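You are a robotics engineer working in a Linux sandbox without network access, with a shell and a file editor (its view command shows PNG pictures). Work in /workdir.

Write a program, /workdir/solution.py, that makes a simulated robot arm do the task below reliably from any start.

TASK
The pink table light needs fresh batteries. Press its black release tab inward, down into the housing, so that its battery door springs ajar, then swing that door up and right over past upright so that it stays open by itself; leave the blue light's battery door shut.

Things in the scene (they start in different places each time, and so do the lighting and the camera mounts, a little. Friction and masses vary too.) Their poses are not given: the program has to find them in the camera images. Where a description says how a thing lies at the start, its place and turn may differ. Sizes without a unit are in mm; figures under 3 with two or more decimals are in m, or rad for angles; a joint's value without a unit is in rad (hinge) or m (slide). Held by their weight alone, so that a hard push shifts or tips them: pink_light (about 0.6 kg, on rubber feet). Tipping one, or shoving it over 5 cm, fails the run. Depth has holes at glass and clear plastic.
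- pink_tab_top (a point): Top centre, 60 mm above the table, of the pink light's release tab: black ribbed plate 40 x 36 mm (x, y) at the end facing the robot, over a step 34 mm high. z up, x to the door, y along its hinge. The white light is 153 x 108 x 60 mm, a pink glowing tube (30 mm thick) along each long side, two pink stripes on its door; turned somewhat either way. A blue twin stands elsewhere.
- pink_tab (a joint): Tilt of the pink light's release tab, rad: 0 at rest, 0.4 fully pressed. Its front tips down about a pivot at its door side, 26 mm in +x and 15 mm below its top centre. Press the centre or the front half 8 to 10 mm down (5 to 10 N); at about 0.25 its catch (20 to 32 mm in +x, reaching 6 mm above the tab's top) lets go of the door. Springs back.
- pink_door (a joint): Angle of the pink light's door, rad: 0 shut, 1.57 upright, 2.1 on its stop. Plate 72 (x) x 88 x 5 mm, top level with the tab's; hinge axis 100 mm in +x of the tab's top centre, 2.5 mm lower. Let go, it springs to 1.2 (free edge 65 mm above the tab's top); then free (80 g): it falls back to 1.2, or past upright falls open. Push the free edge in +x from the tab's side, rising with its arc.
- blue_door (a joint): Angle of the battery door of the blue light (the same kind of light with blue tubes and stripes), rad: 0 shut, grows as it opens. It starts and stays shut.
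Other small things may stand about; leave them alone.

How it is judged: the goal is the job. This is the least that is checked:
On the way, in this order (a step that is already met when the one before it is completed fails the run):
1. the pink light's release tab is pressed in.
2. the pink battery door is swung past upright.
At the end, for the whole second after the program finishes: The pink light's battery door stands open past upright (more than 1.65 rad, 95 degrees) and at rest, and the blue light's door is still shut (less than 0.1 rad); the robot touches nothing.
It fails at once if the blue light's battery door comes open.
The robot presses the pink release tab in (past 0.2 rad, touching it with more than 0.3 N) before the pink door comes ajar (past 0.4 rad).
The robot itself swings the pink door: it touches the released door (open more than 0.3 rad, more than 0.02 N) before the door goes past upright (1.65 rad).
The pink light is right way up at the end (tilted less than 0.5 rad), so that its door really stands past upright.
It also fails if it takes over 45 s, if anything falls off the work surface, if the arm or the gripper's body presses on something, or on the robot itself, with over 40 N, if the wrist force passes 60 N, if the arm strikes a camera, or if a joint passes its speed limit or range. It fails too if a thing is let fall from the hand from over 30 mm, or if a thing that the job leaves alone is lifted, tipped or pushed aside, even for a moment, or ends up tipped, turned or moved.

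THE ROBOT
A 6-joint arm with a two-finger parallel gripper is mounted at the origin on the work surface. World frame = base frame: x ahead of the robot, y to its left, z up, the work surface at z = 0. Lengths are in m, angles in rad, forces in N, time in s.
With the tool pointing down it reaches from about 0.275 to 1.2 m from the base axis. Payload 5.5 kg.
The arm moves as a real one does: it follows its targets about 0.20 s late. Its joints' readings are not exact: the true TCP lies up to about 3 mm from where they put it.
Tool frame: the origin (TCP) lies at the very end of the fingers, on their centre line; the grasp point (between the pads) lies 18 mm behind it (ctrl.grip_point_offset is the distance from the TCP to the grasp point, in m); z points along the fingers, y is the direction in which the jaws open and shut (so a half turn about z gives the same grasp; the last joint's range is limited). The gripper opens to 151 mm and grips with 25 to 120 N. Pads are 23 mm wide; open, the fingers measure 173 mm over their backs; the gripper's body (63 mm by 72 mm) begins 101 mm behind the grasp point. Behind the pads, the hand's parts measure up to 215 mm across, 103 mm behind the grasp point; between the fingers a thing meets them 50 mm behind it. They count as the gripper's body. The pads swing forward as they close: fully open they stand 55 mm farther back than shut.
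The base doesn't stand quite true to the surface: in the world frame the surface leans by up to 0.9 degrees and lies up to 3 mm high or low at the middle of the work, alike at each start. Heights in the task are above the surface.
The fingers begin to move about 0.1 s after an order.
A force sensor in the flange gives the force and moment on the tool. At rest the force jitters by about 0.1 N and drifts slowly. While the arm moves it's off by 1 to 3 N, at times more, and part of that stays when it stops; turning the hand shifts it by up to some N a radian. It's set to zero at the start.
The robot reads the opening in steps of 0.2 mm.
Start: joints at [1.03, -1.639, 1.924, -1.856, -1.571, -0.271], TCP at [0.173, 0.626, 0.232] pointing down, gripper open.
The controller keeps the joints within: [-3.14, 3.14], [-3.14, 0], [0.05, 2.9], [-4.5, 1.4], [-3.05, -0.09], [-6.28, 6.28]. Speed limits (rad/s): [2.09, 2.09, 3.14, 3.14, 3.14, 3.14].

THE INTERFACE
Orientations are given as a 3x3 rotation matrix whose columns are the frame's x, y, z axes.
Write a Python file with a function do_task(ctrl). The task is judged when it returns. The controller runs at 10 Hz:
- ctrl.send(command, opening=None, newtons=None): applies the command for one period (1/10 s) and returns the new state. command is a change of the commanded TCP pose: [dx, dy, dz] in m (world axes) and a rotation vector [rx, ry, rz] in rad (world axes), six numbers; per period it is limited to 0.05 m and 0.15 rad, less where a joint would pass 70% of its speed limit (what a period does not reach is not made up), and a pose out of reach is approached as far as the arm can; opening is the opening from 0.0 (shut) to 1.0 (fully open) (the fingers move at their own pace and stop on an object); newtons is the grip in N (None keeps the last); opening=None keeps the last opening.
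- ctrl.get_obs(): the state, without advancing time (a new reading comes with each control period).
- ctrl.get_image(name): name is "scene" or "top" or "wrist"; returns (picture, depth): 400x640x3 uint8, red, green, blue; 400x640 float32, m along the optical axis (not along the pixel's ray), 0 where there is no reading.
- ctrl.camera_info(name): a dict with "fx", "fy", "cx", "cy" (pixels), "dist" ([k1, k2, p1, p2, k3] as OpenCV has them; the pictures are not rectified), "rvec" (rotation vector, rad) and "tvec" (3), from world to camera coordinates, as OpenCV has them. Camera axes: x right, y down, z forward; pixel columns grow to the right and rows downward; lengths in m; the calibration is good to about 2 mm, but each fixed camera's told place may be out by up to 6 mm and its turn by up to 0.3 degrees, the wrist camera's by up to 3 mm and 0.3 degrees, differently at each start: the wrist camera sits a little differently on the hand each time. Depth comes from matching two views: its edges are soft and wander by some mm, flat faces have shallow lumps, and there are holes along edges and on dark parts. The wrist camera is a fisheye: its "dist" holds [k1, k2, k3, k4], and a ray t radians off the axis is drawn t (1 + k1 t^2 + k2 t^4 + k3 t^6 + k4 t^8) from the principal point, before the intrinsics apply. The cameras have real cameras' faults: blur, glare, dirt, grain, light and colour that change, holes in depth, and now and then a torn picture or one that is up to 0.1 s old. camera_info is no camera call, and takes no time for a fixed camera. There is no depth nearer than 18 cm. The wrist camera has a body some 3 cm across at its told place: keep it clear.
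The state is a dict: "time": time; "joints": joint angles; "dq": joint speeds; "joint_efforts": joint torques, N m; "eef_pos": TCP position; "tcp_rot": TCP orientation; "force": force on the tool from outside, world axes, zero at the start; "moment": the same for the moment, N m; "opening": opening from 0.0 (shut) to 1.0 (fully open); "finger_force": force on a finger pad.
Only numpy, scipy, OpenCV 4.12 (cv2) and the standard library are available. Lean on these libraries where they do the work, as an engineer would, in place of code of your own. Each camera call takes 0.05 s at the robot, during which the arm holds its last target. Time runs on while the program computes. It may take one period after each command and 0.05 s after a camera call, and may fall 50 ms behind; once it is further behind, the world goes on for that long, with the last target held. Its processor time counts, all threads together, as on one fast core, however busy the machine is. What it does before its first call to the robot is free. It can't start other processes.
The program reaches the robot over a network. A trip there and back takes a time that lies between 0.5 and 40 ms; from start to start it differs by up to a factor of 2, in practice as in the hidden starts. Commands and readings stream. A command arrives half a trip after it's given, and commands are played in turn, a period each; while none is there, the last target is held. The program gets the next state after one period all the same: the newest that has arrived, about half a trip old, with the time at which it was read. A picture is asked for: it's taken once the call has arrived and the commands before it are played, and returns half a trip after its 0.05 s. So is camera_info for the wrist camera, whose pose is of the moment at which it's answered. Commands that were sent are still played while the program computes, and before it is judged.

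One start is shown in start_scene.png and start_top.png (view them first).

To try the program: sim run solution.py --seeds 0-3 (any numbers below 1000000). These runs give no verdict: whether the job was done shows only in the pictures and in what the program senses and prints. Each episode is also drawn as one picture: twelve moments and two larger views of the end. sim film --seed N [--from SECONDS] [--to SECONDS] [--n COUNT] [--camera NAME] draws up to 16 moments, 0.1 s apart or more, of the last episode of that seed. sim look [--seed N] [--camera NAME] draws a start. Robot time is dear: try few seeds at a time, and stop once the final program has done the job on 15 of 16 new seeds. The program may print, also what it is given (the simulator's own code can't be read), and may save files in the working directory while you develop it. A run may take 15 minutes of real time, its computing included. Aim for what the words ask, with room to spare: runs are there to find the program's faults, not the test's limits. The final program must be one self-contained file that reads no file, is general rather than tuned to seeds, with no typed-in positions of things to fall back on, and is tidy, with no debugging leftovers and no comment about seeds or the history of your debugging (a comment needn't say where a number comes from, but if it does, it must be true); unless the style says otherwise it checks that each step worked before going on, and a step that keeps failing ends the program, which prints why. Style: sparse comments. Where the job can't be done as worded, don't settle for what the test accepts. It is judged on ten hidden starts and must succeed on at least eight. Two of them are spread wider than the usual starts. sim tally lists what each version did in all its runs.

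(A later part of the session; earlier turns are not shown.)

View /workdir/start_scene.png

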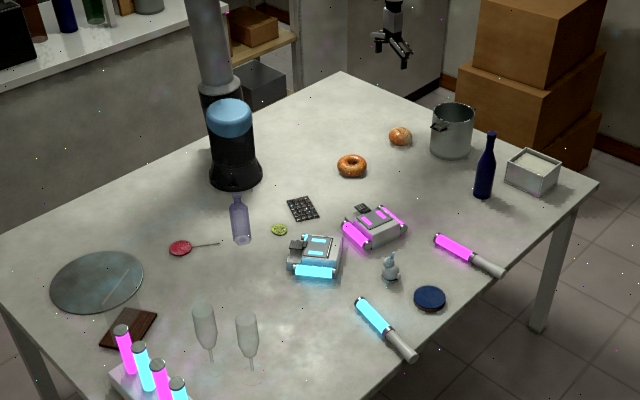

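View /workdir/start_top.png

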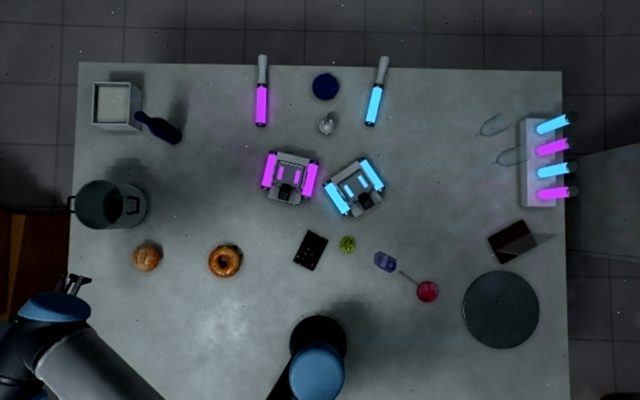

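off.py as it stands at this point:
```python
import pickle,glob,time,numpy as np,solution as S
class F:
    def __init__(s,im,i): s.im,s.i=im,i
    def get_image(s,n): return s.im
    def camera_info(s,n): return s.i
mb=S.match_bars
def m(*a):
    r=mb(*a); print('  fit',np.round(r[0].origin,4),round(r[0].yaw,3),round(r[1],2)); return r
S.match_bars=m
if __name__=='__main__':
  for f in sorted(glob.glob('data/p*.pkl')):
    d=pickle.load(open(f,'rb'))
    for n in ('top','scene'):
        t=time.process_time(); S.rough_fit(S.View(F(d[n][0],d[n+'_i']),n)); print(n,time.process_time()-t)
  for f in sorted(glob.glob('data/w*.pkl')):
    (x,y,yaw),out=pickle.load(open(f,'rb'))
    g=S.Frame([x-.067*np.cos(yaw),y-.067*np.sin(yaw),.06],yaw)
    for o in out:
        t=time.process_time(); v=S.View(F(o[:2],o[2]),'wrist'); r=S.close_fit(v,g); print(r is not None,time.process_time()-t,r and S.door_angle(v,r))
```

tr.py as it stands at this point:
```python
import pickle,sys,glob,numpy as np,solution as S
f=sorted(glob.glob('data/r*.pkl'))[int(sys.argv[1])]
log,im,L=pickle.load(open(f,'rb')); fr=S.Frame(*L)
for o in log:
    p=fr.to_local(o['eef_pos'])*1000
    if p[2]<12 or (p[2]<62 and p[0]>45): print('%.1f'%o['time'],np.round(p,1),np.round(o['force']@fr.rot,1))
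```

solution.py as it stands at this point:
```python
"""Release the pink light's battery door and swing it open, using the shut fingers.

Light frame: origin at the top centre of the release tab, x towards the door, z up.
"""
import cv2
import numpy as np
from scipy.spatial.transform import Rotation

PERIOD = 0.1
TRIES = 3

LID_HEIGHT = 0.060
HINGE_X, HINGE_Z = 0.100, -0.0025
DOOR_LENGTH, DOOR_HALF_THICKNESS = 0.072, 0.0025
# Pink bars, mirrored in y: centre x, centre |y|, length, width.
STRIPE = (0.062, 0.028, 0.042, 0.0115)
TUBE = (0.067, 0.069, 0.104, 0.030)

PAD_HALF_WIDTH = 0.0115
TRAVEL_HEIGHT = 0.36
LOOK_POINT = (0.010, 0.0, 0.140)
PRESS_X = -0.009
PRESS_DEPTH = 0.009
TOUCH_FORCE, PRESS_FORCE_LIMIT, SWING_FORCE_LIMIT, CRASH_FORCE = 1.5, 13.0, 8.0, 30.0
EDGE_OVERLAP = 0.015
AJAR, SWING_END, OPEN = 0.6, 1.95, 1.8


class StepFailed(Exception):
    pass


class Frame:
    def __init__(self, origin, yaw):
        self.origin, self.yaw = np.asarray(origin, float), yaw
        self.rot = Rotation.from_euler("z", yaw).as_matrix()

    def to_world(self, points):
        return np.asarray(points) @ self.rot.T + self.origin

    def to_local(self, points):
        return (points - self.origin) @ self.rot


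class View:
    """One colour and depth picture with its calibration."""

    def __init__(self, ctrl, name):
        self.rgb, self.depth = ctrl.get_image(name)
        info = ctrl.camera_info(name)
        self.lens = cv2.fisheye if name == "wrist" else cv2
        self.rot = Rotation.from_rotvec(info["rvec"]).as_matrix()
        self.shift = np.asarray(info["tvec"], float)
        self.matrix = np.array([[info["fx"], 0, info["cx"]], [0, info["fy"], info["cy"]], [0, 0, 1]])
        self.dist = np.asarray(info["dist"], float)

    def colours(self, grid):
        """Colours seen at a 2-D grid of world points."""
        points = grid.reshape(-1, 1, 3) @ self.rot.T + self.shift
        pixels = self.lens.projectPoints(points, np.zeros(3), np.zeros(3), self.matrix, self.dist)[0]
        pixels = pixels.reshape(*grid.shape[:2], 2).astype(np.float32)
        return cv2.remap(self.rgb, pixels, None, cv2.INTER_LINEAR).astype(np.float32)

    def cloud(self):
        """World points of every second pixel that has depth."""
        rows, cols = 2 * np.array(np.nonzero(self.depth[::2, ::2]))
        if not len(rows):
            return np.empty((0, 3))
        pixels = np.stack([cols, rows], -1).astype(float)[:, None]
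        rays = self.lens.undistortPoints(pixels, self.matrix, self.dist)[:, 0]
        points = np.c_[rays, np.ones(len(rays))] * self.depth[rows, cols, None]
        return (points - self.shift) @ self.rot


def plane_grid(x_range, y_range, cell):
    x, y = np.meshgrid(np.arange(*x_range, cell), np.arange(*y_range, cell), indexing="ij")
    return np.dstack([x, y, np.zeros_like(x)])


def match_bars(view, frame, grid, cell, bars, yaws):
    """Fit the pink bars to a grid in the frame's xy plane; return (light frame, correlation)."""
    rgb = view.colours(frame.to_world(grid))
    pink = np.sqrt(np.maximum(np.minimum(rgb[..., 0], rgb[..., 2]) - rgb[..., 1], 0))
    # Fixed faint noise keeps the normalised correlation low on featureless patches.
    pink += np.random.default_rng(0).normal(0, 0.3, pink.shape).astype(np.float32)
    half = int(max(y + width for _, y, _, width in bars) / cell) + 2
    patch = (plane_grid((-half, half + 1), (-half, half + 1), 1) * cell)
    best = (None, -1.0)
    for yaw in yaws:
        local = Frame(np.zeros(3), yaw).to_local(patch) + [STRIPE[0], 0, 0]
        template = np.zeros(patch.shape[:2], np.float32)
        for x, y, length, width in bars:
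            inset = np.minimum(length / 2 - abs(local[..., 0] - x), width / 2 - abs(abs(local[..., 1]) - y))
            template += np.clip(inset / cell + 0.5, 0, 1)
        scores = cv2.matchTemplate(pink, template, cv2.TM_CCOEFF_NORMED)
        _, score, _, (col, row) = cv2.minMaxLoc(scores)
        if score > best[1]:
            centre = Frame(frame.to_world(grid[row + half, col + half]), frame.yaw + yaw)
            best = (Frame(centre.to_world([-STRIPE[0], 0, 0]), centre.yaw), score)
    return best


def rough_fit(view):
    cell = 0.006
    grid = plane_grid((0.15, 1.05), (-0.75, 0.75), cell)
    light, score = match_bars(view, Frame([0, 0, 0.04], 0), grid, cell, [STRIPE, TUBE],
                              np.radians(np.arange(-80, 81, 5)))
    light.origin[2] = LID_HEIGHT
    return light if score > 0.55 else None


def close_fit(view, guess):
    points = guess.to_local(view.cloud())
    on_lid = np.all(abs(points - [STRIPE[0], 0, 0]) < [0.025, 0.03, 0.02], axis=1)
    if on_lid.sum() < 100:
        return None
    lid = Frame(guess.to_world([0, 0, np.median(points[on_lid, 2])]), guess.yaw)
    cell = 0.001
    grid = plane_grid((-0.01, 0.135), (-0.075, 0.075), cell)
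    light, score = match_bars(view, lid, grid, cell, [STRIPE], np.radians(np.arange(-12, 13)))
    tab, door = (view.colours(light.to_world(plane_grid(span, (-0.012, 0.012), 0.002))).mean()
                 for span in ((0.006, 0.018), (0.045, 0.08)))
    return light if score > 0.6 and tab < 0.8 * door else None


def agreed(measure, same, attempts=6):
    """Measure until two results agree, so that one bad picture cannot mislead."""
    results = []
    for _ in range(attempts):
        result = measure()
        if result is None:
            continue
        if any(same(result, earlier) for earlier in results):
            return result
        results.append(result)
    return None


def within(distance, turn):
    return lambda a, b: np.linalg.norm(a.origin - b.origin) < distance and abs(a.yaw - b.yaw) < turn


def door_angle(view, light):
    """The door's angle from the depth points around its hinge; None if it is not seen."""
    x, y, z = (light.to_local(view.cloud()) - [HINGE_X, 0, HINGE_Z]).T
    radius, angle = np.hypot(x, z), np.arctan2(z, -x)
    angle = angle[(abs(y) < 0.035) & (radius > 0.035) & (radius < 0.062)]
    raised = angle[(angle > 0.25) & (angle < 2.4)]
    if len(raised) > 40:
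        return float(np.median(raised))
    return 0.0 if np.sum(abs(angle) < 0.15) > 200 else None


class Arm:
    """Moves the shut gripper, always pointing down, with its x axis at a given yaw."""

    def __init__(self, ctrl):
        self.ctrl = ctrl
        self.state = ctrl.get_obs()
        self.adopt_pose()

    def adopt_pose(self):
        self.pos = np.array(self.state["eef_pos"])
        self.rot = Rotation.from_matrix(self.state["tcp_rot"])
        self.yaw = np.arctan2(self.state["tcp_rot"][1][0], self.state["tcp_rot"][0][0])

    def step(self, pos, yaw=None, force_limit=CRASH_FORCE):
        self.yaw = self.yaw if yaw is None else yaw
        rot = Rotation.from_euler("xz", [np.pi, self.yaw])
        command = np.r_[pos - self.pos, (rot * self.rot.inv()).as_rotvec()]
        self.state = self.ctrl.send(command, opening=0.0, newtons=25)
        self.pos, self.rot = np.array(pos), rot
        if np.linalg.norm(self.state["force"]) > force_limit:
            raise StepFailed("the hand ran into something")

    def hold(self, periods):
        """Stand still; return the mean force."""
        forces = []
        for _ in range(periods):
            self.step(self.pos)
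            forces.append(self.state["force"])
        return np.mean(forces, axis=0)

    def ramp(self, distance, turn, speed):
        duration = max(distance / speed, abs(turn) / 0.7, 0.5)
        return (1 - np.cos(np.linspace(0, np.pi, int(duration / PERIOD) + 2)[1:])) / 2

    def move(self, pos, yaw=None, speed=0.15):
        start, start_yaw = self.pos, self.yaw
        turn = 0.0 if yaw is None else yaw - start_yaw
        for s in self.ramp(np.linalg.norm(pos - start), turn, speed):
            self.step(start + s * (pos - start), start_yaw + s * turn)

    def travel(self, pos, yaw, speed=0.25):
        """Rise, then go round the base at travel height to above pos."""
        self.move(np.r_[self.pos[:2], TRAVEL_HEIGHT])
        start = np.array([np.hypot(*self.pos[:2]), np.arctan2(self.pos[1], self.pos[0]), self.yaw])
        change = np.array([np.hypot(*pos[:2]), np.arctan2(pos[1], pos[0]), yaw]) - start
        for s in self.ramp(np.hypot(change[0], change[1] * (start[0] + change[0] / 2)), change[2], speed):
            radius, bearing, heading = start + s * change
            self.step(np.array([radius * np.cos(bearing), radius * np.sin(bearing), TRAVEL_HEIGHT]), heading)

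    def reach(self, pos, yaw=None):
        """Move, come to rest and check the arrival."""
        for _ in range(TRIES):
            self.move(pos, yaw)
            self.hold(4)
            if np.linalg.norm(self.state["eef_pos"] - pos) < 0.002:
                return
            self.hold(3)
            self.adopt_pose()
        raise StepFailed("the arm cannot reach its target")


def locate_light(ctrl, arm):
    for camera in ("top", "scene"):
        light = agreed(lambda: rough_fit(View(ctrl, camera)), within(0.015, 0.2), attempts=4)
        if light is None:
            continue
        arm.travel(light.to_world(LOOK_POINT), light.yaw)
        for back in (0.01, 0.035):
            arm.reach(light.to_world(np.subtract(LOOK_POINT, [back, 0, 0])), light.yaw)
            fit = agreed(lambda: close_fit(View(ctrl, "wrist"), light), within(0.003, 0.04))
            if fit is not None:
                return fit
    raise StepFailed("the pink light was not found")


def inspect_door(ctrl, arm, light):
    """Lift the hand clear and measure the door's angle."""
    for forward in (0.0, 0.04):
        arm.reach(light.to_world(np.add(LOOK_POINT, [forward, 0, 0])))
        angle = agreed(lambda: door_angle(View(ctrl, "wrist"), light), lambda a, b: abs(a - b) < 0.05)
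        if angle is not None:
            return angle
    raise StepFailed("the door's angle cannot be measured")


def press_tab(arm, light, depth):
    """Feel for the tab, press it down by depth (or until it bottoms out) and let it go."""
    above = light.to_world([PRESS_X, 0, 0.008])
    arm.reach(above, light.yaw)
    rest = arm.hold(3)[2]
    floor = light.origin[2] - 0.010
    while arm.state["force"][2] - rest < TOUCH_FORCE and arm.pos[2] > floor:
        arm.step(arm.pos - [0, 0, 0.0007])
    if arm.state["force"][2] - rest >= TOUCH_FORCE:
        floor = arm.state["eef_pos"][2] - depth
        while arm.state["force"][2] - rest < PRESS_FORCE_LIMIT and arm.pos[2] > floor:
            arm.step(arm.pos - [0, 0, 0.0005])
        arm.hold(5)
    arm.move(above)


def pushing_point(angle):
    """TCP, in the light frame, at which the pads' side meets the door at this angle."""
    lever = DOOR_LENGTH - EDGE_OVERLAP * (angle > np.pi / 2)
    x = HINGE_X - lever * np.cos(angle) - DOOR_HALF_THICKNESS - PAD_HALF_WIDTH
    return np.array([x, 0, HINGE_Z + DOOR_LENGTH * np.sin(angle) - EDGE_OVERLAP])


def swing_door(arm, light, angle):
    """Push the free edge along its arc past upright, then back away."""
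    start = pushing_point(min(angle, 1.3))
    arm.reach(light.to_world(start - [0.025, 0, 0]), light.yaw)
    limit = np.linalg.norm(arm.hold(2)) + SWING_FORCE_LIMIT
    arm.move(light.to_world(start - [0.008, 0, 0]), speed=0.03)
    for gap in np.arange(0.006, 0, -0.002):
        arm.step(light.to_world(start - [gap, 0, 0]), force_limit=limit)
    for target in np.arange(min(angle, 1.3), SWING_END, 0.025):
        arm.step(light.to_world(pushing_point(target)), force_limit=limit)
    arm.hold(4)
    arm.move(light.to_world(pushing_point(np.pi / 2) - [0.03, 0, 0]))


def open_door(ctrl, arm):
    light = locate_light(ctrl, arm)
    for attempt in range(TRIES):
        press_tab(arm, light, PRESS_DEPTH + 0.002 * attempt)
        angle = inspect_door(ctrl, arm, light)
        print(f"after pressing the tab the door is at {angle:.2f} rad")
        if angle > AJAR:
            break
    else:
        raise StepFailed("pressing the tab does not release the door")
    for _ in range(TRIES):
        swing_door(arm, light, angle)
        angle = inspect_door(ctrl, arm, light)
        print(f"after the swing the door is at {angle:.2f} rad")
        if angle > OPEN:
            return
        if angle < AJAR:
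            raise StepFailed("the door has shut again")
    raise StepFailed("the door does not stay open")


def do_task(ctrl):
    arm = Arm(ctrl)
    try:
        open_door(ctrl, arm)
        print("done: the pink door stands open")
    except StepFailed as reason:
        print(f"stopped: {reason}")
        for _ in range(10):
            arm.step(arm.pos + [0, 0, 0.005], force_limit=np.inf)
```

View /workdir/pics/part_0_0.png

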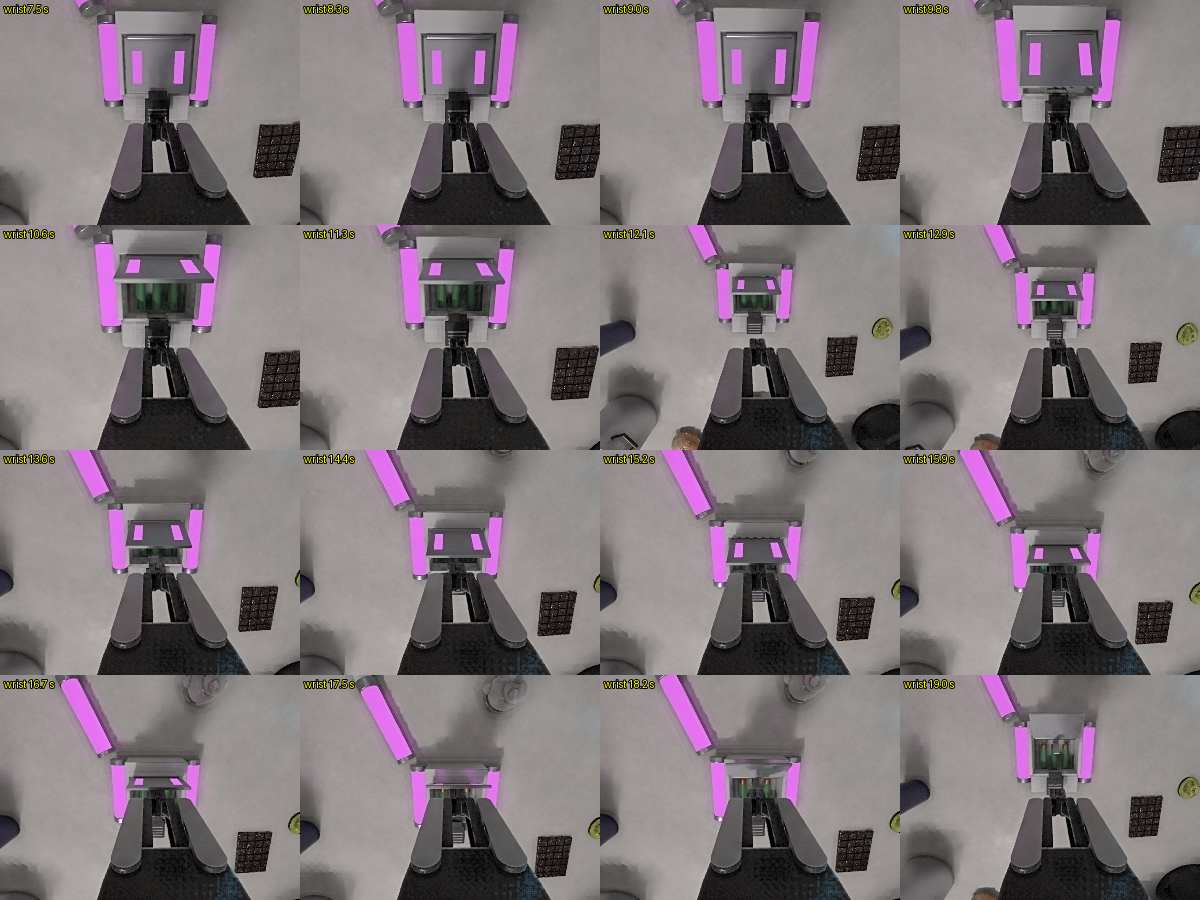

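```bash
cd /workdir; python3 - <<'E'
s=open('solution.py').read()
def rep(a,b):
    global s
    assert s.count(a)==1,a
    s=s.replace(a,b)
rep('''PRESS_X = -0.009
PRESS_DEPTH = 0.009
TOUCH_FORCE, PRESS_FORCE_LIMIT, SWING_FORCE_LIMIT, CRASH_FORCE = 1.5, 13.0, 8.0, 30.0
EDGE_OVERLAP = 0.015
AJAR, SWING_END, OPEN = 0.6, 1.95, 1.8
''','''PRESS_X, PRESS_DEPTH = -0.008, 0.009
TAB_ARC_SLOPE = 0.35  # the tab's top moves towards -x as it tips down
EDGE_OVERLAP = 0.015  # how far the fingertips reach below the door's free edge
TOUCH_FORCE, PRESS_FORCE_LIMIT, SWING_FORCE_LIMIT, CRASH_FORCE = 1.5, 12.0, 8.0, 30.0
RELEASED, SPRUNG, OPEN, SWING_END = 0.6, 1.2, 1.8, 1.95  # door angles
''')
rep('''        self.adopt_pose()

    def adopt_pose''','''        self.bias = np.zeros(3)
        self.adopt_pose()

    @property
    def force(self):
        return self.state["force"] - self.bias

    def adopt_pose''')
rep('np.linalg.norm(self.state["force"]) > force_limit','np.linalg.norm(self.force) > force_limit')
rep('''        """Stand still; return the mean force."""
        forces = []
        for _ in range(periods):
            self.step(self.pos)
            forces.append(self.state["force"])
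        return np.mean(forces, axis=0)

    def ramp(self, distance, turn, speed):
''','''        for _ in range(periods):
            self.step(self.pos)

    def tare(self):
        forces = []
        for _ in range(3):
            self.hold(1)
            forces.append(self.state["force"])
        self.bias = np.mean(forces, axis=0)

    @staticmethod
    def ramp(distance, turn, speed):
''')
a=s.index('def press_tab'); b=s.index('def pushing_point')
s=s[:a]+'''def feel_for_tab(arm, floor):
    """Descend until the force rises and stays up; return that height, or None at the floor."""
    touches = []
    while len(touches) < 2:
        if arm.pos[2] <= floor:
            return None
        arm.step(arm.pos - [0, 0, 0.0006])
        touches = touches + [arm.state["eef_pos"][2]] if arm.force[2] > TOUCH_FORCE else []
    return touches[0]


def press_tab(arm, light, depth):
    """Press the tab down by depth, or until it bottoms out, and let it go."""
    above = light.to_world([PRESS_X, 0, 0.008])
    arm.reach(above, light.yaw)
    arm.tare()
    top = feel_for_tab(arm, light.origin[2] - depth)
    if top is not None:
        advance = light.rot @ [-TAB_ARC_SLOPE, 0, -1] * 0.0005
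        while arm.pos[2] > top - depth and arm.force[2] < PRESS_FORCE_LIMIT:
            arm.step(arm.pos + advance)
    arm.hold(6)
    arm.move(above)


'''+s[b:]
a=s.index('    start = pushing_point(min'); b=s.index('    arm.hold(4)\n    arm.move(light.to_world(pushing')
s=s[:a]+'''    angles = np.arange(min(angle, SPRUNG), SWING_END, 0.025)
    approach = [pushing_point(angles[0]) - [gap, 0, 0] for gap in np.arange(0.02, 0.001, -0.002)]
    arm.reach(light.to_world(approach[0]), light.yaw)
    arm.tare()
    for point in approach + [pushing_point(a) for a in angles]:
        arm.step(light.to_world(point), force_limit=SWING_FORCE_LIMIT)
'''+s[b:]
s=s.replace('angle > AJAR','angle > RELEASED').replace('angle < AJAR','angle < RELEASED')
rep('(plane_grid((-half, half + 1), (-half, half + 1), 1) * cell)','plane_grid((-half, half + 1), (-half, half + 1), 1) * cell')
open('solution.py','w').write(s)
E
mkdir old; mv data/r*.pkl old; cat solution.py wrap.txt > dev.py; sim run dev.py --seeds 10-13 | grep -v drawn; python3 tr.py 0 | sed -n 14,60p
cat > shift.py <<'E'
import pickle,glob,numpy as np,cv2,solution as S
class F:
    def __init__(s,im,i): s.im,s.i=im,i
    def get_image(s,n): return s.im
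    def camera_info(s,n): return s.i
for f in sorted(glob.glob('data/r*.pkl')):
    log,im,L=pickle.load(open(f,'rb')); fr=S.Frame(*L); w=[i for i in im if i[0]=='wrist']; r=[]
    for i in (w[0],w[-1]):
        v=S.View(F(i[1],i[2]),'wrist')
        l,sc=S.match_bars(v,S.Frame(fr.to_world([0,0,-.035]),fr.yaw),S.plane_grid((-.06,.18),(-.12,.12),.001),.001,[S.TUBE],np.radians(np.arange(-4,4.1,.5)))
        r.append(np.r_[fr.to_local(l.origin)[:2]*1000,np.degrees(l.yaw)])
    print(f,np.round(r[1]-r[0],1))
E
python3 shift.py
```

```text
seed 10: ran (21.29 s)
  peaks (forces smoothed over 0.04 s; joint_speed as a share of its limit): {'wrist_N': 4.8, 'joint_speed': 0.32}
  printed:
    fit [0.4849 0.1788 0.04  ] -0.175 0.78
    fit [0.4849 0.1788 0.04  ] -0.175 0.78
    fit [0.4801 0.1859 0.0627] -0.209 0.9
    fit [0.4801 0.1859 0.0629] -0.209 0.9
    after pressing the tab the door is at 1.25 rad
    after the swing the door is at 2.06 rad
    done: the pink door stands open
    data/r1799223381378.pkl
seed 11: ran (22.35 s)
  peaks (forces smoothed over 0.04 s; joint_speed as a share of its limit): {'wrist_N': 5.07, 'joint_speed': 0.22}
  printed:
    fit [0.5622 0.2538 0.04  ] -0.785 0.8
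    fit [0.5622 0.2538 0.04  ] -0.785 0.85
    fit [0.565  0.2496 0.0657] -0.785 0.92
    fit [0.565  0.2496 0.0656] -0.785 0.92
    after pressing the tab the door is at 1.24 rad
    after the swing the door is at 2.06 rad
    done: the pink door stands open
    data/r1799223381501.pkl
seed 12: ran (23.41 s, 0.05 s of it while the program computed)
  peaks (forces smoothed over 0.04 s; joint_speed as a share of its limit): {'wrist_N': 6.47, 'joint_speed': 0.35}
  printed:
    fit [ 0.3938 -0.1898  0.04  ] -0.436 0.81
    fit [ 0.3938 -0.1898  0.04  ] -0.436 0.81
    fit [ 0.3953 -0.1984  0.0631] -0.401 0.93
    fit [ 0.3953 -0.1984  0.0631] -0.401 0.92
    after pressing the tab the door is at 1.25 rad
    after the swing the door is at 2.06 rad
    done: the pink door stands open
    data/r1799223382637.pkl
seed 13: ran (23.81 s, 0.05 s of it while the program computed)
  peaks (forces smoothed over 0.04 s; joint_speed as a share of its limit): {'wrist_N': 6.65, 'joint_speed': 0.32}
  printed:
    fit [ 0.4609 -0.2712  0.04  ] -0.175 0.82
    fit [ 0.4609 -0.2712  0.04  ] -0.175 0.82
    fit [ 0.4597 -0.2781  0.0615] -0.175 0.88
    fit [ 0.4597 -0.2781  0.0616] -0.175 0.88
    after pressing the tab the door is at 1.25 rad
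    after the swing the door is at 2.06 rad
    done: the pink door stands open
    data/r1799223382329.pkl
4 run
7.5 [-8.  -0.   4.5] [0.8 1.7 1.1]
7.6 [-8.  -0.   3.9] [0.3 1.2 0.6]
7.7 [-8.   0.   3.3] [0.7 1.3 0.7]
7.8 [-8.   0.   2.7] [1.2 1.1 0.7]
7.9 [-8.   0.   2.1] [0.8 1.  0.5]
8.0 [-8.   0.   1.5] [0.7 1.  0.5]
8.1 [-8.1  0.   0.9] [-2.   1.3  3.2]
8.2 [-8.2  0.   0.2] [-2.4  1.8  3.6]
8.3 [-8.2  0.  -0.4] [-2.6  1.6  3.8]
8.4 [-8.3  0.  -0.9] [-2.1  1.9  3.9]
8.5 [-8.4  0.1 -1.4] [-2.2  1.9  4. ]
8.6 [-8.6  0.  -2. ] [-2.7  1.7  4. ]
8.7 [-8.8  0.  -2.5] [-2.5  1.6  4.1]
8.8 [-8.9  0.  -3. ] [-3.   1.5  3.9]
8.9 [-9.1  0.  -3.5] [-3.3  1.3  3.9]
9.0 [-9.3  0.1 -4. ] [-3.   1.1  3.9]
9.1 [-9.5  0.1 -4.5] [-2.3  1.   3.8]
9.2 [-9.6  0.  -5. ] [-2.4  0.7  3.4]
9.3 [-9.8  0.1 -5.5] [-2.3  0.7  2.9]
9.4 [-9.9  0.1 -6. ] [-1.8  0.9  2.3]
9.5 [-10.1   0.   -6.5] [-1.6  1.2  2.3]
9.6 [-10.2   0.1  -6.9] [-1.5  1.3  2. ]
9.7 [-10.4   0.1  -7.4] [-1.4  1.5  2.2]
9.8 [-10.5   0.1  -7.9] [-1.2  1.4  2.7]
9.9 [-10.6   0.   -8.2] [-1.2  1.6  2.7]
10.0 [-10.6   0.1  -8.3] [-1.1  1.5  3. ]
10.1 [-10.6   0.1  -8.4] [-1.2  1.6  2.7]
10.2 [-10.6   0.1  -8.4] [-1.2  1.6  2.7]
10.3 [-10.7   0.1  -8.4] [-1.2  1.6  2.8]
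10.4 [-10.7   0.1  -8.4] [-1.1  1.6  2.6]
10.5 [-10.6   0.1  -8. ] [-1.   1.5  1.9]
10.6 [-10.3   0.   -6.6] [0.2 1.3 1.1]
10.7 [-9.8  0.  -3.8] [1.1 0.9 0.3]
10.8 [-9.2  0.  -0.3] [1.4 1.3 1.2]
10.9 [-8.7  0.   3.1] [0.4 0.7 0.1]
11.0 [-8.3  0.   5.8] [0.8 1.5 0.2]
11.1 [-8.  -0.   8.5] [-0.   1.3 -1.4]
14.3 [45.7  0.  49.7] [-0.1  2.3  0. ]
14.4 [47.7  0.  49.6] [-0.1  1.5 -0.5]
14.5 [49.7  0.  49.7] [ 0.4  1.2 -0.1]
14.6 [51.7 -0.  49.7] [ 0.3  1.8 -0.7]
14.7 [53.6  0.  49.6] [0.3 1.7 0. ]
14.8 [55.7  0.  49.6] [ 0.5  1.9 -0.4]
14.9 [57.7 -0.  49.6] [ 0.2  1.5 -0.7]
15.0 [59.5  0.  49.8] [ 1.   1.6 -1. ]
15.1 [61.3  0.  50.3] [ 1.2  1.7 -0.8]
15.2 [63.1  0.  50.8] [-0.2  1.4 -0.1]
data/r1799223381378.pkl [0. 0. 0.]
data/r1799223381501.pkl [1. 0. 0.]
data/r1799223382329.pkl [ 2.  -2.6  1.5]
data/r1799223382637.pkl [2. 0. 0.]
```

```bash
cd /workdir; cat > cmp.py <<'E'
import pickle,glob,numpy as np,cv2,solution as S
class F:
    def __init__(s,im,i): s.im,s.i=im,i
    def get_image(s,n): return s.im
    def camera_info(s,n): return s.i
rows=[]
for f in sorted(glob.glob('data/r*.pkl'))[2:4]:
    log,im,L=pickle.load(open(f,'rb')); fr=S.Frame(*L); w=[i for i in im if i[0]=='wrist']
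    o=[S.View(F(i[1],i[2]),'wrist').colours(fr.to_world(S.plane_grid((-.04,.15),(-.1,.1),.0005)))[...,::-1] for i in (w[0],w[-1])]
    rows.append(np.hstack(o+[np.dstack([o[0][...,1],o[1][...,1],o[1][...,1]])]))
cv2.imwrite('a.png',np.vstack(rows).astype('u1'))
E
python3 cmp.py
```

View /workdir/a.png

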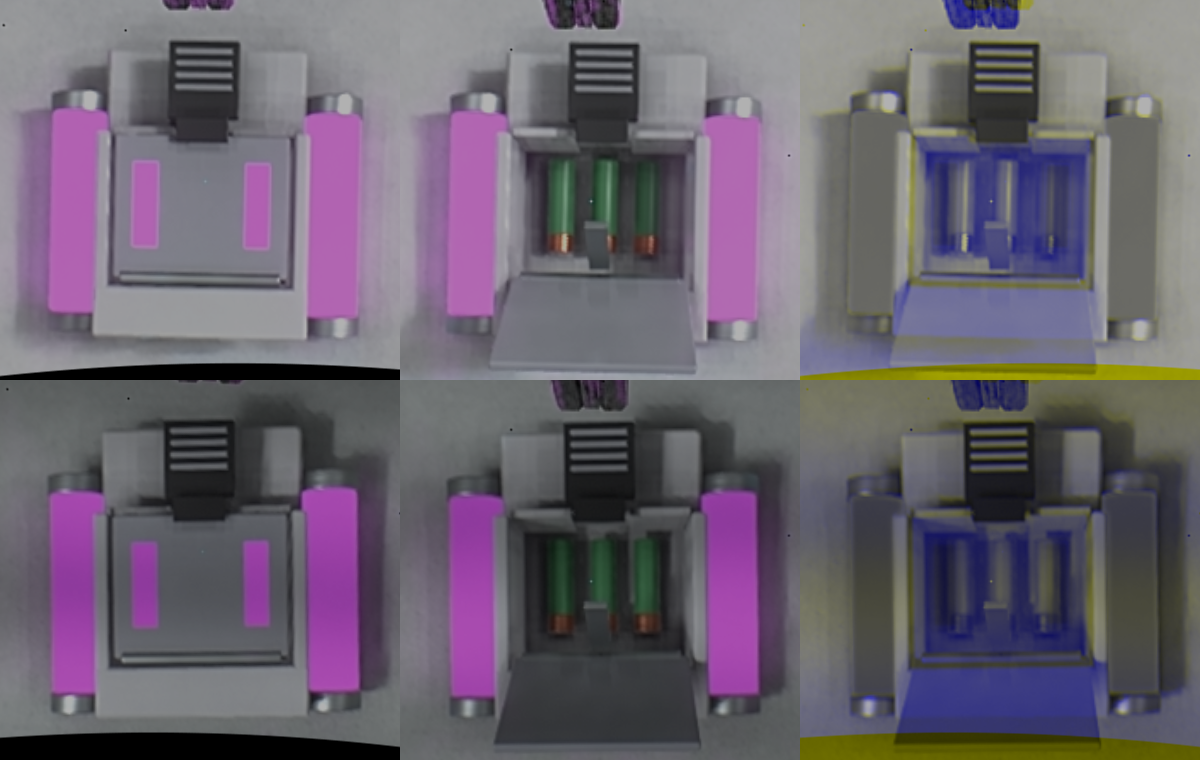

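```bash
cd /workdir; sim run solution.py --seeds 100-107
```

```text
seed 100: ran (21.88 s)
  peaks (forces smoothed over 0.04 s; joint_speed as a share of its limit): {'wrist_N': 6.04, 'joint_speed': 0.26}
  printed:
    after pressing the tab the door is at 1.25 rad
    after the swing the door is at 2.06 rad
    done: the pink door stands open
seed 101: ran (23.58 s)
  peaks (forces smoothed over 0.04 s; joint_speed as a share of its limit): {'wrist_N': 6.15, 'joint_speed': 0.3}
  printed:
    after pressing the tab the door is at 1.25 rad
    after the swing the door is at 2.04 rad
    done: the pink door stands open
seed 102: ran (18.34 s)
  peaks (forces smoothed over 0.04 s; joint_speed as a share of its limit): {'wrist_N': 11.22, 'joint_speed': 0.29}
  printed:
    after pressing the tab the door is at 1.26 rad
    stopped: the hand ran into something
seed 103: ran (23.52 s)
  peaks (forces smoothed over 0.04 s; joint_speed as a share of its limit): {'wrist_N': 5.0, 'joint_speed': 0.3}
  printed:
    after pressing the tab the door is at 1.24 rad
    after the swing the door is at 2.04 rad
    done: the pink door stands open
seed 104: ran (21.39 s)
  peaks (forces smoothed over 0.04 s; joint_speed as a share of its limit): {'wrist_N': 5.33, 'joint_speed': 0.25}
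  printed:
    after pressing the tab the door is at 1.25 rad
    after the swing the door is at 2.05 rad
    done: the pink door stands open
seed 105: ran (20.87 s)
  peaks (forces smoothed over 0.04 s; joint_speed as a share of its limit): {'wrist_N': 4.88, 'joint_speed': 0.28}
  printed:
    after pressing the tab the door is at 1.25 rad
    after the swing the door is at 2.10 rad
    done: the pink door stands open
seed 106: ran (23.07 s)
  peaks (forces smoothed over 0.04 s; joint_speed as a share of its limit): {'wrist_N': 4.45, 'joint_speed': 0.33}
  printed:
    after pressing the tab the door is at 1.25 rad
    after the swing the door is at 2.06 rad
    done: the pink door stands open
seed 107: ran (21.02 s)
  peaks (forces smoothed over 0.04 s; joint_speed as a share of its limit): {'wrist_N': 6.26, 'joint_speed': 0.36}
  printed:
    after pressing the tab the door is at 1.25 rad
    after the swing the door is at 2.11 rad
    done: the pink door stands open
seed 100 drawn, picture: /workdir/pics/film_24_100.png
seed 101 drawn, picture: /workdir/pics/film_24_101.png
seed 102 drawn, picture: /workdir/pics/film_24_102.png
seed 103 drawn, picture: /workdir/pics/film_24_103.png
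seed 104 drawn, picture: /workdir/pics/film_24_104.png
seed 105 drawn, picture: /workdir/pics/film_24_105.png
seed 106 drawn, picture: /workdir/pics/film_24_106.png
seed 107 drawn, picture: /workdir/pics/film_24_107.png
8 run
```

```bash
cd /workdir; mv data/r*.pkl old; sim run dev.py --seeds 102; python3 tr.py 0; sim film --seed 102 --from 14 --to 18 --n 16 --camera wrist
```

View /workdir/pics/film_24_102.png

```text
seed 102: ran (18.34 s)
  peaks (forces smoothed over 0.04 s; joint_speed as a share of its limit): {'wrist_N': 11.22, 'joint_speed': 0.29}
  printed:
    fit [0.4757 0.3388 0.04  ] 0.349 0.81
    fit [0.4757 0.3388 0.04  ] 0.349 0.81
    fit [0.4693 0.3301 0.0603] 0.349 0.92
    fit [0.4693 0.3301 0.0603] 0.349 0.91
    after pressing the tab the door is at 1.26 rad
    stopped: the hand ran into something
    data/r1799223489042.pkl
seed 102 drawn, picture: /workdir/pics/film_25_102.png
1 run
5.6 [-7.7  0.1 11.6] [0.2 0.3 0.3]
5.7 [-7.9  0.1  9.3] [0.4 0.2 1.1]
5.8 [-8.   0.   8.5] [0.8 0.3 1. ]
5.9 [-8.   0.   8.2] [0.5 0.4 1.2]
6.0 [-8.   0.   8.1] [0.5 0.2 0.9]
6.1 [-8.  0.  8.] [0.2 0.4 0.8]
6.2 [-8.  0.  8.] [0.3 0.2 1.1]
6.3 [-8.  -0.   7.8] [0.4 0.4 0.8]
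6.4 [-8.   0.   7.4] [0.5 0.1 0.8]
6.5 [-8.  -0.   6.9] [0.4 0.  0.7]
6.6 [-8.   0.   6.3] [ 0.2 -0.   0.9]
6.7 [-8.   0.   5.7] [0.4 0.1 0.4]
6.8 [-8.  -0.   5.1] [0.2 0.3 0.7]
6.9 [-8.1  0.   4.5] [-3.5  0.2  4.2]
7.0 [-8.3  0.   3.8] [-3.9  0.1  4.4]
7.1 [-8.2  0.   3.3] [-3.5  0.5  4.1]
7.2 [-8.3  0.   2.7] [-3.6  0.6  4.5]
7.3 [-8.4  0.   2.1] [-3.1  0.7  4.7]
7.4 [-8.6  0.   1.6] [-3.1  0.6  4.9]
7.5 [-8.8  0.   1.1] [-3.2  0.4  4.3]
7.6 [-9.   0.   0.6] [-3.8  0.3  4.9]
7.7 [-9.1  0.   0.1] [-3.2  0.2  4.4]
7.8 [-9.3  0.  -0.5] [-3.7  0.1  4.3]
7.9 [-9.5  0.  -0.9] [-3.5 -0.   4.5]
8.0 [-9.7  0.1 -1.4] [-3.6  0.2  4.3]
8.1 [-9.8  0.  -1.9] [-3.2  0.2  4.2]
8.2 [-10.    0.   -2.4] [-3.4  0.5  4.1]
8.3 [-10.2   0.   -2.9] [-3.2  0.3  4.2]
8.4 [-10.3   0.   -3.4] [-2.4  0.1  4.1]
8.5 [-10.5   0.   -3.9] [-2.6 -0.1  3.6]
8.6 [-10.6   0.   -4.3] [-2.6 -0.1  3.5]
8.7 [-10.7   0.   -4.7] [-2.5  0.2  3.7]
8.8 [-10.7   0.   -4.8] [-2.2  0.1  3.7]
8.9 [-10.7   0.   -4.9] [-2.2  0.6  3.9]
9.0 [-10.7   0.   -4.9] [-2.4  0.3  4. ]
9.1 [-10.7   0.   -4.9] [-2.3  0.4  4.1]
9.2 [-10.7   0.   -4.9] [-2.1  0.4  3.8]
9.3 [-10.7   0.   -4.6] [-1.9  0.2  3.8]
9.4 [-10.5   0.   -3.5] [-1.8  0.1  2.6]
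9.5 [-10.    0.   -1.3] [-0.7  0.2  1.2]
9.6 [-9.2  0.   1.5] [1.2 0.7 0.4]
9.7 [-8.6  0.   4.3] [0.9 0.9 0.2]
9.8 [-8.3 -0.   6.3] [0.5 0.7 0.2]
9.9 [-8.   0.   8.7] [ 0.4  0.4 -0.5]
13.1 [45.7 -0.  49.6] [ 0.1  0.2 -0. ]
13.2 [47.7  0.  49.6] [-0.3  0.8  0.1]
13.3 [49.7 -0.  49.6] [-0.1  0.9  0.1]
13.4 [51.7  0.  49.6] [ 0.3  0.2 -0.2]
13.5 [53.7 -0.  49.6] [-0.1  0.6  0.4]
13.6 [55.7 -0.  49.6] [-0.2  1.1 -0.1]
13.7 [57.7  0.  49.6] [-0.6  0.7  0. ]
13.8 [59.5  0.  49.8] [-1.2  0.5  0.4]
13.9 [61.3 -0.  50.2] [-0.8  0.6  1.1]
14.0 [62.7  0.  50.6] [-1.7  0.3 -1.6]
14.1 [64.4  0.  51. ] [-1.3  0.7 -1.8]
14.2 [66.1  0.  51.5] [-2.   0.5 -2. ]
14.3 [67.9  0.  51.9] [-1.2  0.5 -2.4]
14.4 [69.6  0.  52.4] [-1.9 -0.2 -2.1]
14.5 [71.4  0.  52.7] [-1.1  0.7 -1.9]
14.6 [73.2  0.  53.1] [-1.7  0.  -0.8]
14.7 [74.9  0.  53.4] [-2.1  0.5 -0.7]
14.8 [76.7  0.  53.7] [-2.1 -0.  -0.1]
14.9 [78.5  0.  53.9] [-2.9 -0.3 -1.1]
15.0 [80.3  0.  54. ] [-2.2  0.2 -1.1]
15.1 [82.1  0.  54.1] [-2.   0.7 -1.4]
15.2 [83.9  0.  54.2] [-2.1  0.4 -1. ]
15.3 [85.5 -0.  54.2] [-2.4  0.1 -1. ]
15.4 [87.   0.  54.2] [-2.   0.2 -0.5]
15.5 [88.5  0.  54.1] [-2.6 -0.1 -0.2]
15.6 [90.   0.  54.1] [-2.3  0.2  0.7]
15.7 [91.4  0.  54. ] [-3.3  0.7  2.2]
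15.8 [92.9  0.  53.9] [-3.6 -0.4  3.5]
15.9 [94.4  0.  53.7] [-4.   0.1  6.1]
16.0 [95.9  0.  53.5] [-5.4  0.5  8.1]
16.1 [97.3  0.  53.4] [-5.9  0.1  9.5]
16.2 [98.   0.  54.5] [-1.3  0.6 -1.7]
16.3 [98.6  0.  57.8] [-0.2  0.5 -0.1]
picture: /workdir/pics/part_1_102.png
```

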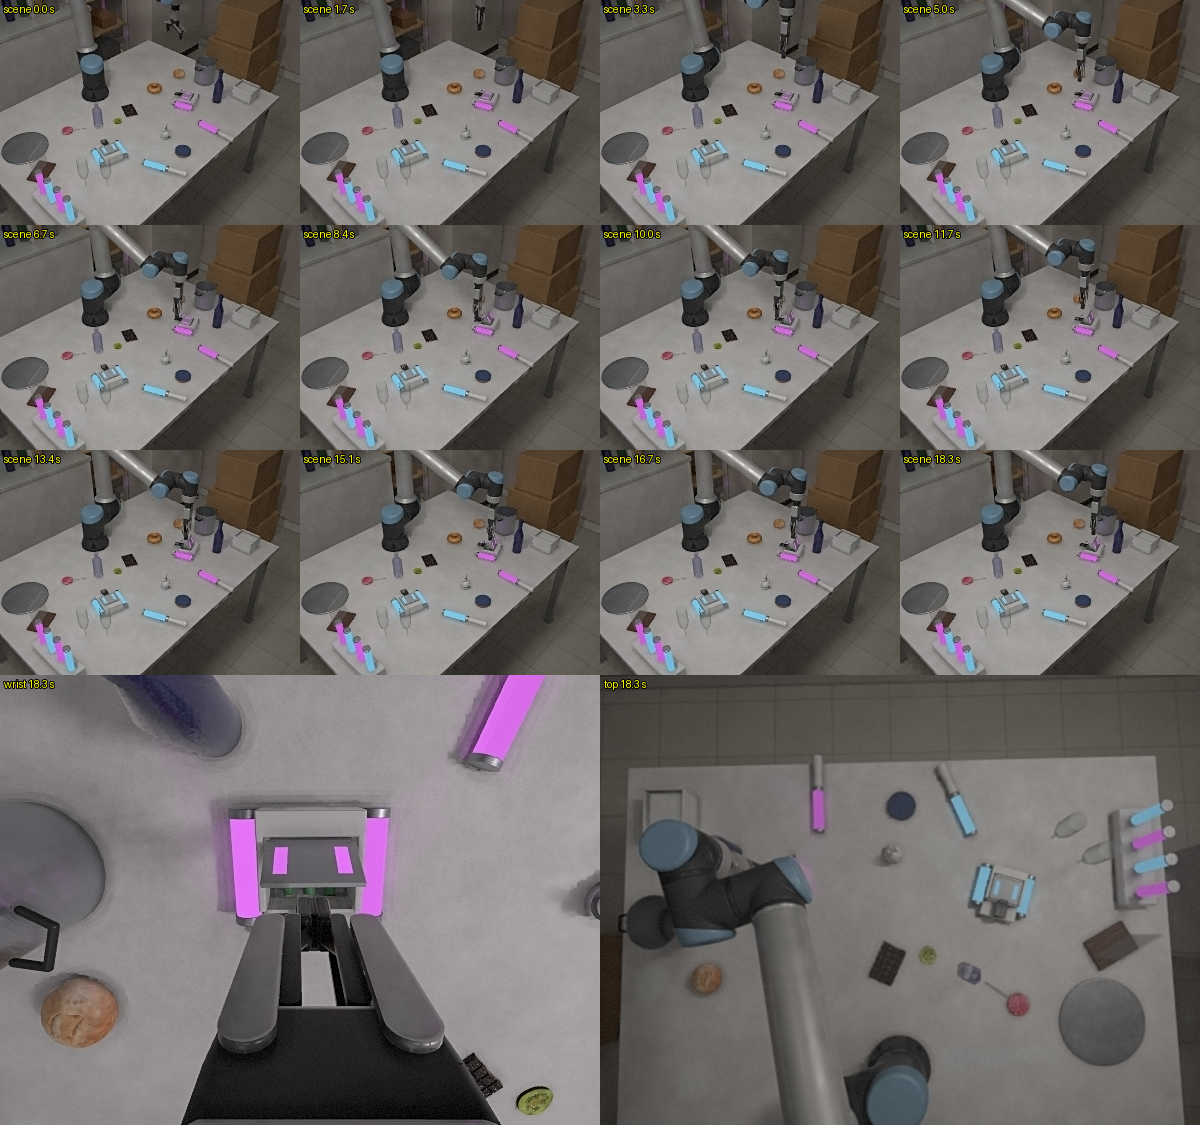

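View /workdir/pics/part_1_102.png

```bash
cd /workdir; sim film --seed 102 --from 14 --to 16.1 --n 4 --camera scene; python3 cmp.py 2>/dev/null; sed -i 's/\[2:4\]/[-1:]/' cmp.py; python3 - <<'E'
import pickle,glob,numpy as np,cv2,solution as S
from off import F
log,im,L=pickle.load(open(sorted(glob.glob('data/r*.pkl'))[0],'rb'))
w=[i for i in im if i[0]=='wrist'][-1]
cv2.imwrite('a.png',cv2.resize(w[1][0][180:300,260:420,::-1],None,fx=7,fy=7,interpolation=cv2.INTER_CUBIC))
o=min(log,key=lambda o:abs(o['time']-w[3]))
P=(S.View(F(w[1],w[2]),'wrist').cloud()-o['eef_pos'])@o['tcp_rot']*1000
P=P[(abs(P[:,1])<50)&(P[:,2]<15)&(abs(P[:,0])<50)]
for z in range(12,-60,-3):
    q=P[(abs(P[:,2]-z)<1.5)]
    if len(q): print(z,len(q),np.round(np.percentile(q[:,0],[10,50,90]),1),np.round(np.percentile(q[:,1],[2,98]),1))
E
```

View /workdir/a.png

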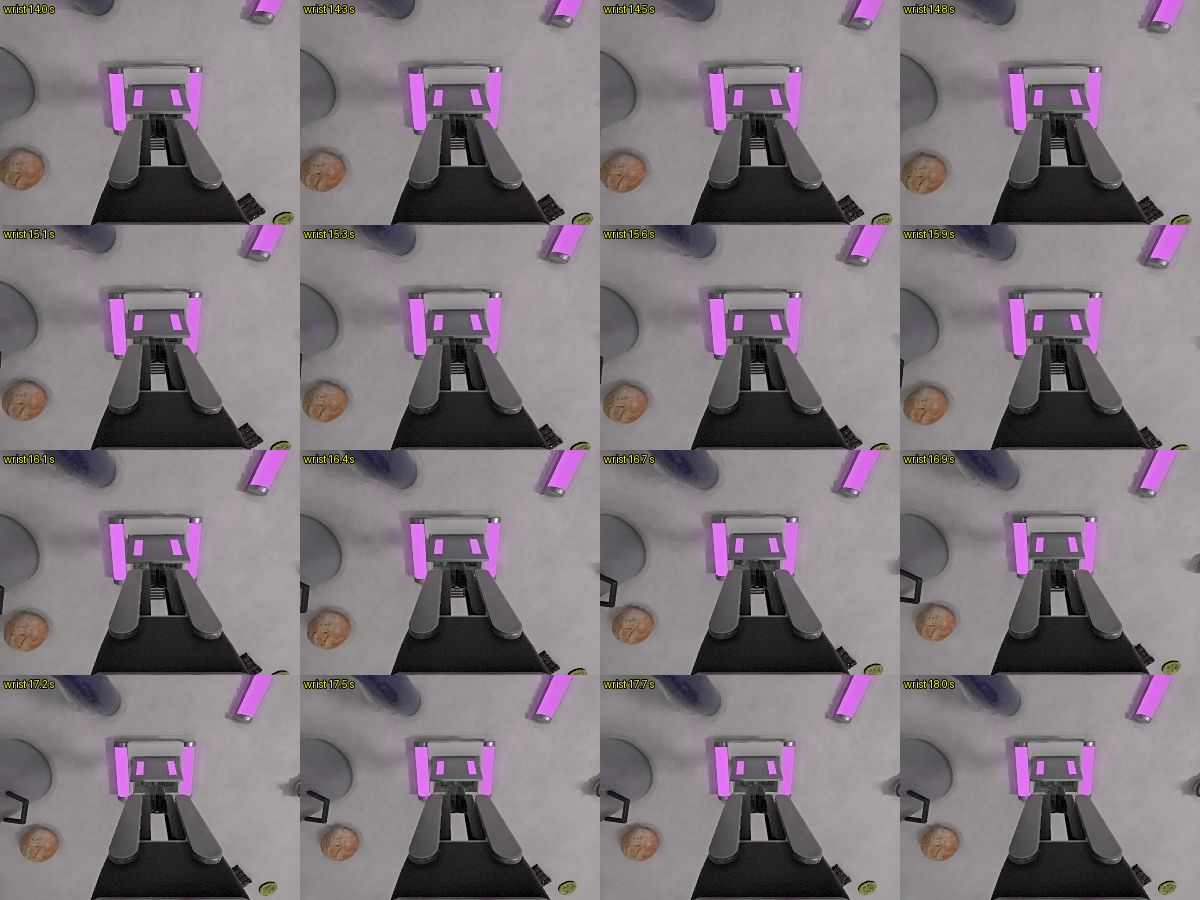

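```text
picture: /workdir/pics/part_2_102.png
12 1 [-1.7 -1.7 -1.7] [13. 13.]
9 1 [10.1 10.1 10.1] [-6.4 -6.4]
3 3 [10.7 10.8 11.6] [-7.4  7.8]
0 10 [10.9 11.5 12.1] [-9.6  8.4]
-3 10 [11.4 11.9 12.6] [-9.2  6.6]
-6 15 [11.3 12.3 12.9] [-10.6   6.9]
-9 19 [11.  12.2 12.9] [-10.9   9.4]
-12 19 [11.2 12.3 12.9] [-11.6   9. ]
-15 21 [11.1 11.9 12.7] [-10.4   8.7]
-18 19 [11.5 12.2 13. ] [-11.5   6.7]
-21 20 [11.3 11.9 12.6] [-11.5   8.3]
-24 18 [11.4 12.  12.6] [-11.5  10.1]
-27 22 [11.2 12.3 13.2] [-10.    9.7]
-30 47 [-0.4 11.4 12.7] [-10.9   5. ]
-33 48 [-0.9 10.  12.8] [-10.8   8.1]
-36 62 [-4.3  9.4 12.7] [-16.2  11.3]
-39 64 [-7.7  5.6 13.2] [-18.    9.8]
-42 44 [-0.7 11.5 13.4] [-17.4  11.8]
-45 21 [ 2.2 13.1 13.6] [-17.6  11.9]
-48 20 [12.6 13.4 13.8] [-18.8  12.5]
-51 21 [12.9 13.6 13.9] [-17.4  12.3]
-54 15 [13.1 13.6 14. ] [-18.3  12.9]
```

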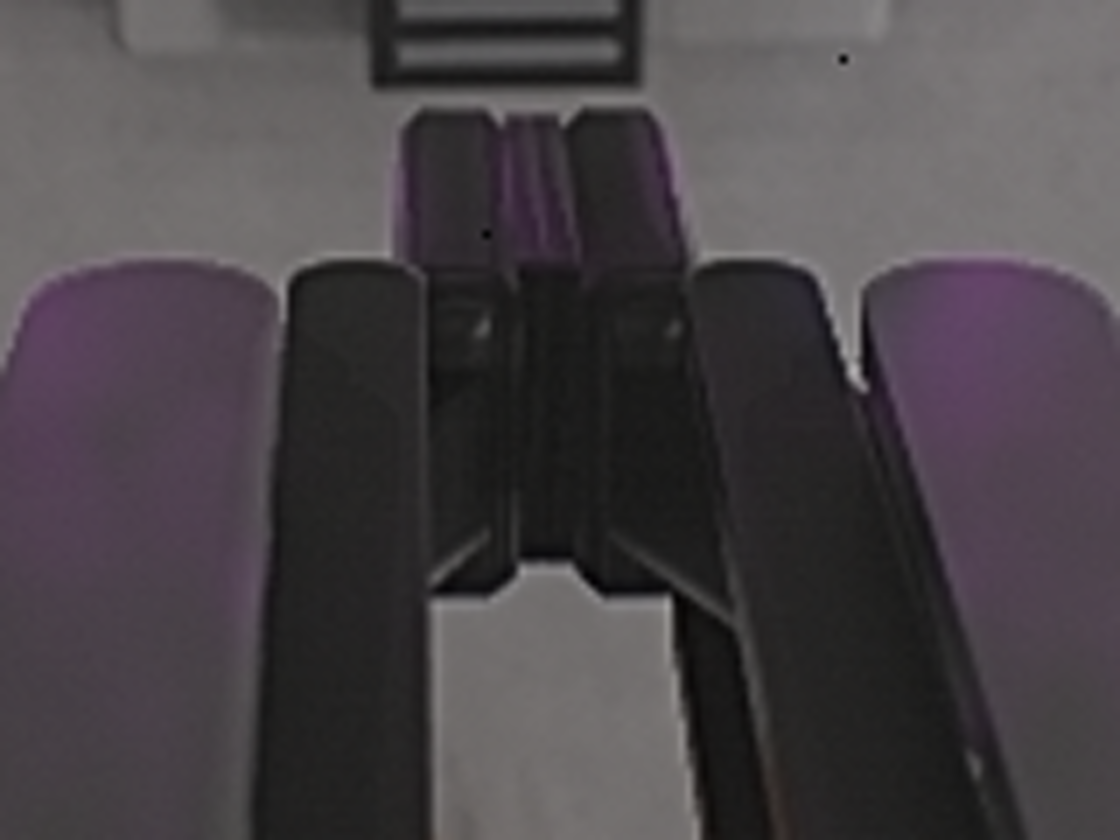

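```bash
cd /workdir; python3 - <<'E'
import pickle,glob,numpy as np,cv2,solution as S
from off import F
can=np.full((600,1100,3),255,'u1')
for f in sorted(glob.glob('old/r*.pkl')):
    log,im,L=pickle.load(open(f,'rb')); fr=S.Frame(*L)
    w=[i for i in im if i[0]=='wrist']
    for k,col in ((-1,(0,0,255)),(-2,(0,0,255)),(2,(255,0,0))):
        P=fr.to_local(S.View(F(w[k][1],w[k][2]),'wrist').cloud())*1000
        P=P[(abs(P[:,1])<14)&(P[:,0]<150)&(P[:,0]>-25)&(P[:,2]<80)]
        for x,y,z in P: cv2.circle(can,(int((x+25)*6),int(500-z*6)),1,col,-1)
        if k==-1:
            q=P[(P[:,0]>50)&(P[:,0]<98)&(P[:,2]>10)]
            t=q[q[:,2]>np.percentile(q[:,2],85)]
            print(len(q),'top',np.round(t.mean(0),1),'max',q[:,2].max().round(1),'y',np.percentile(q[:,1],[0,100]).round(1))
for z in range(0,80,10): cv2.line(can,(0,500-z*6),(1100,500-z*6),(180,180,180)); cv2.putText(can,str(z),(0,500-z*6),0,.5,(0,0,0))
for x in range(0,150,10): cv2.line(can,((x+25)*6,0),((x+25)*6,600),(180,180,180)); cv2.putText(can,str(x),((x+25)*6,590),0,.5,(0,0,0))
cv2.imwrite('a.png',can)
E
```

View /workdir/a.png

```text
68 top [79.2  0.5 46.7] max 48.7 y [-6.4  4.1]
67 top [77.9  1.1 48.6] max 49.5 y [-5.7  4.1]
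71 top [79.5 -0.2 46.6] max 48.8 y [-5.7  3.9]
72 top [77.5  0.6 46.8] max 48.3 y [-6.3  4. ]
71 top [76.5  0.7 46.8] max 47.6 y [-4.9  5.1]
70 top [77.1 -0.7 47.1] max 49.0 y [-6.3  4. ]
66 top [77.1  0.2 46.6] max 48.0 y [-4.6  5.1]
```

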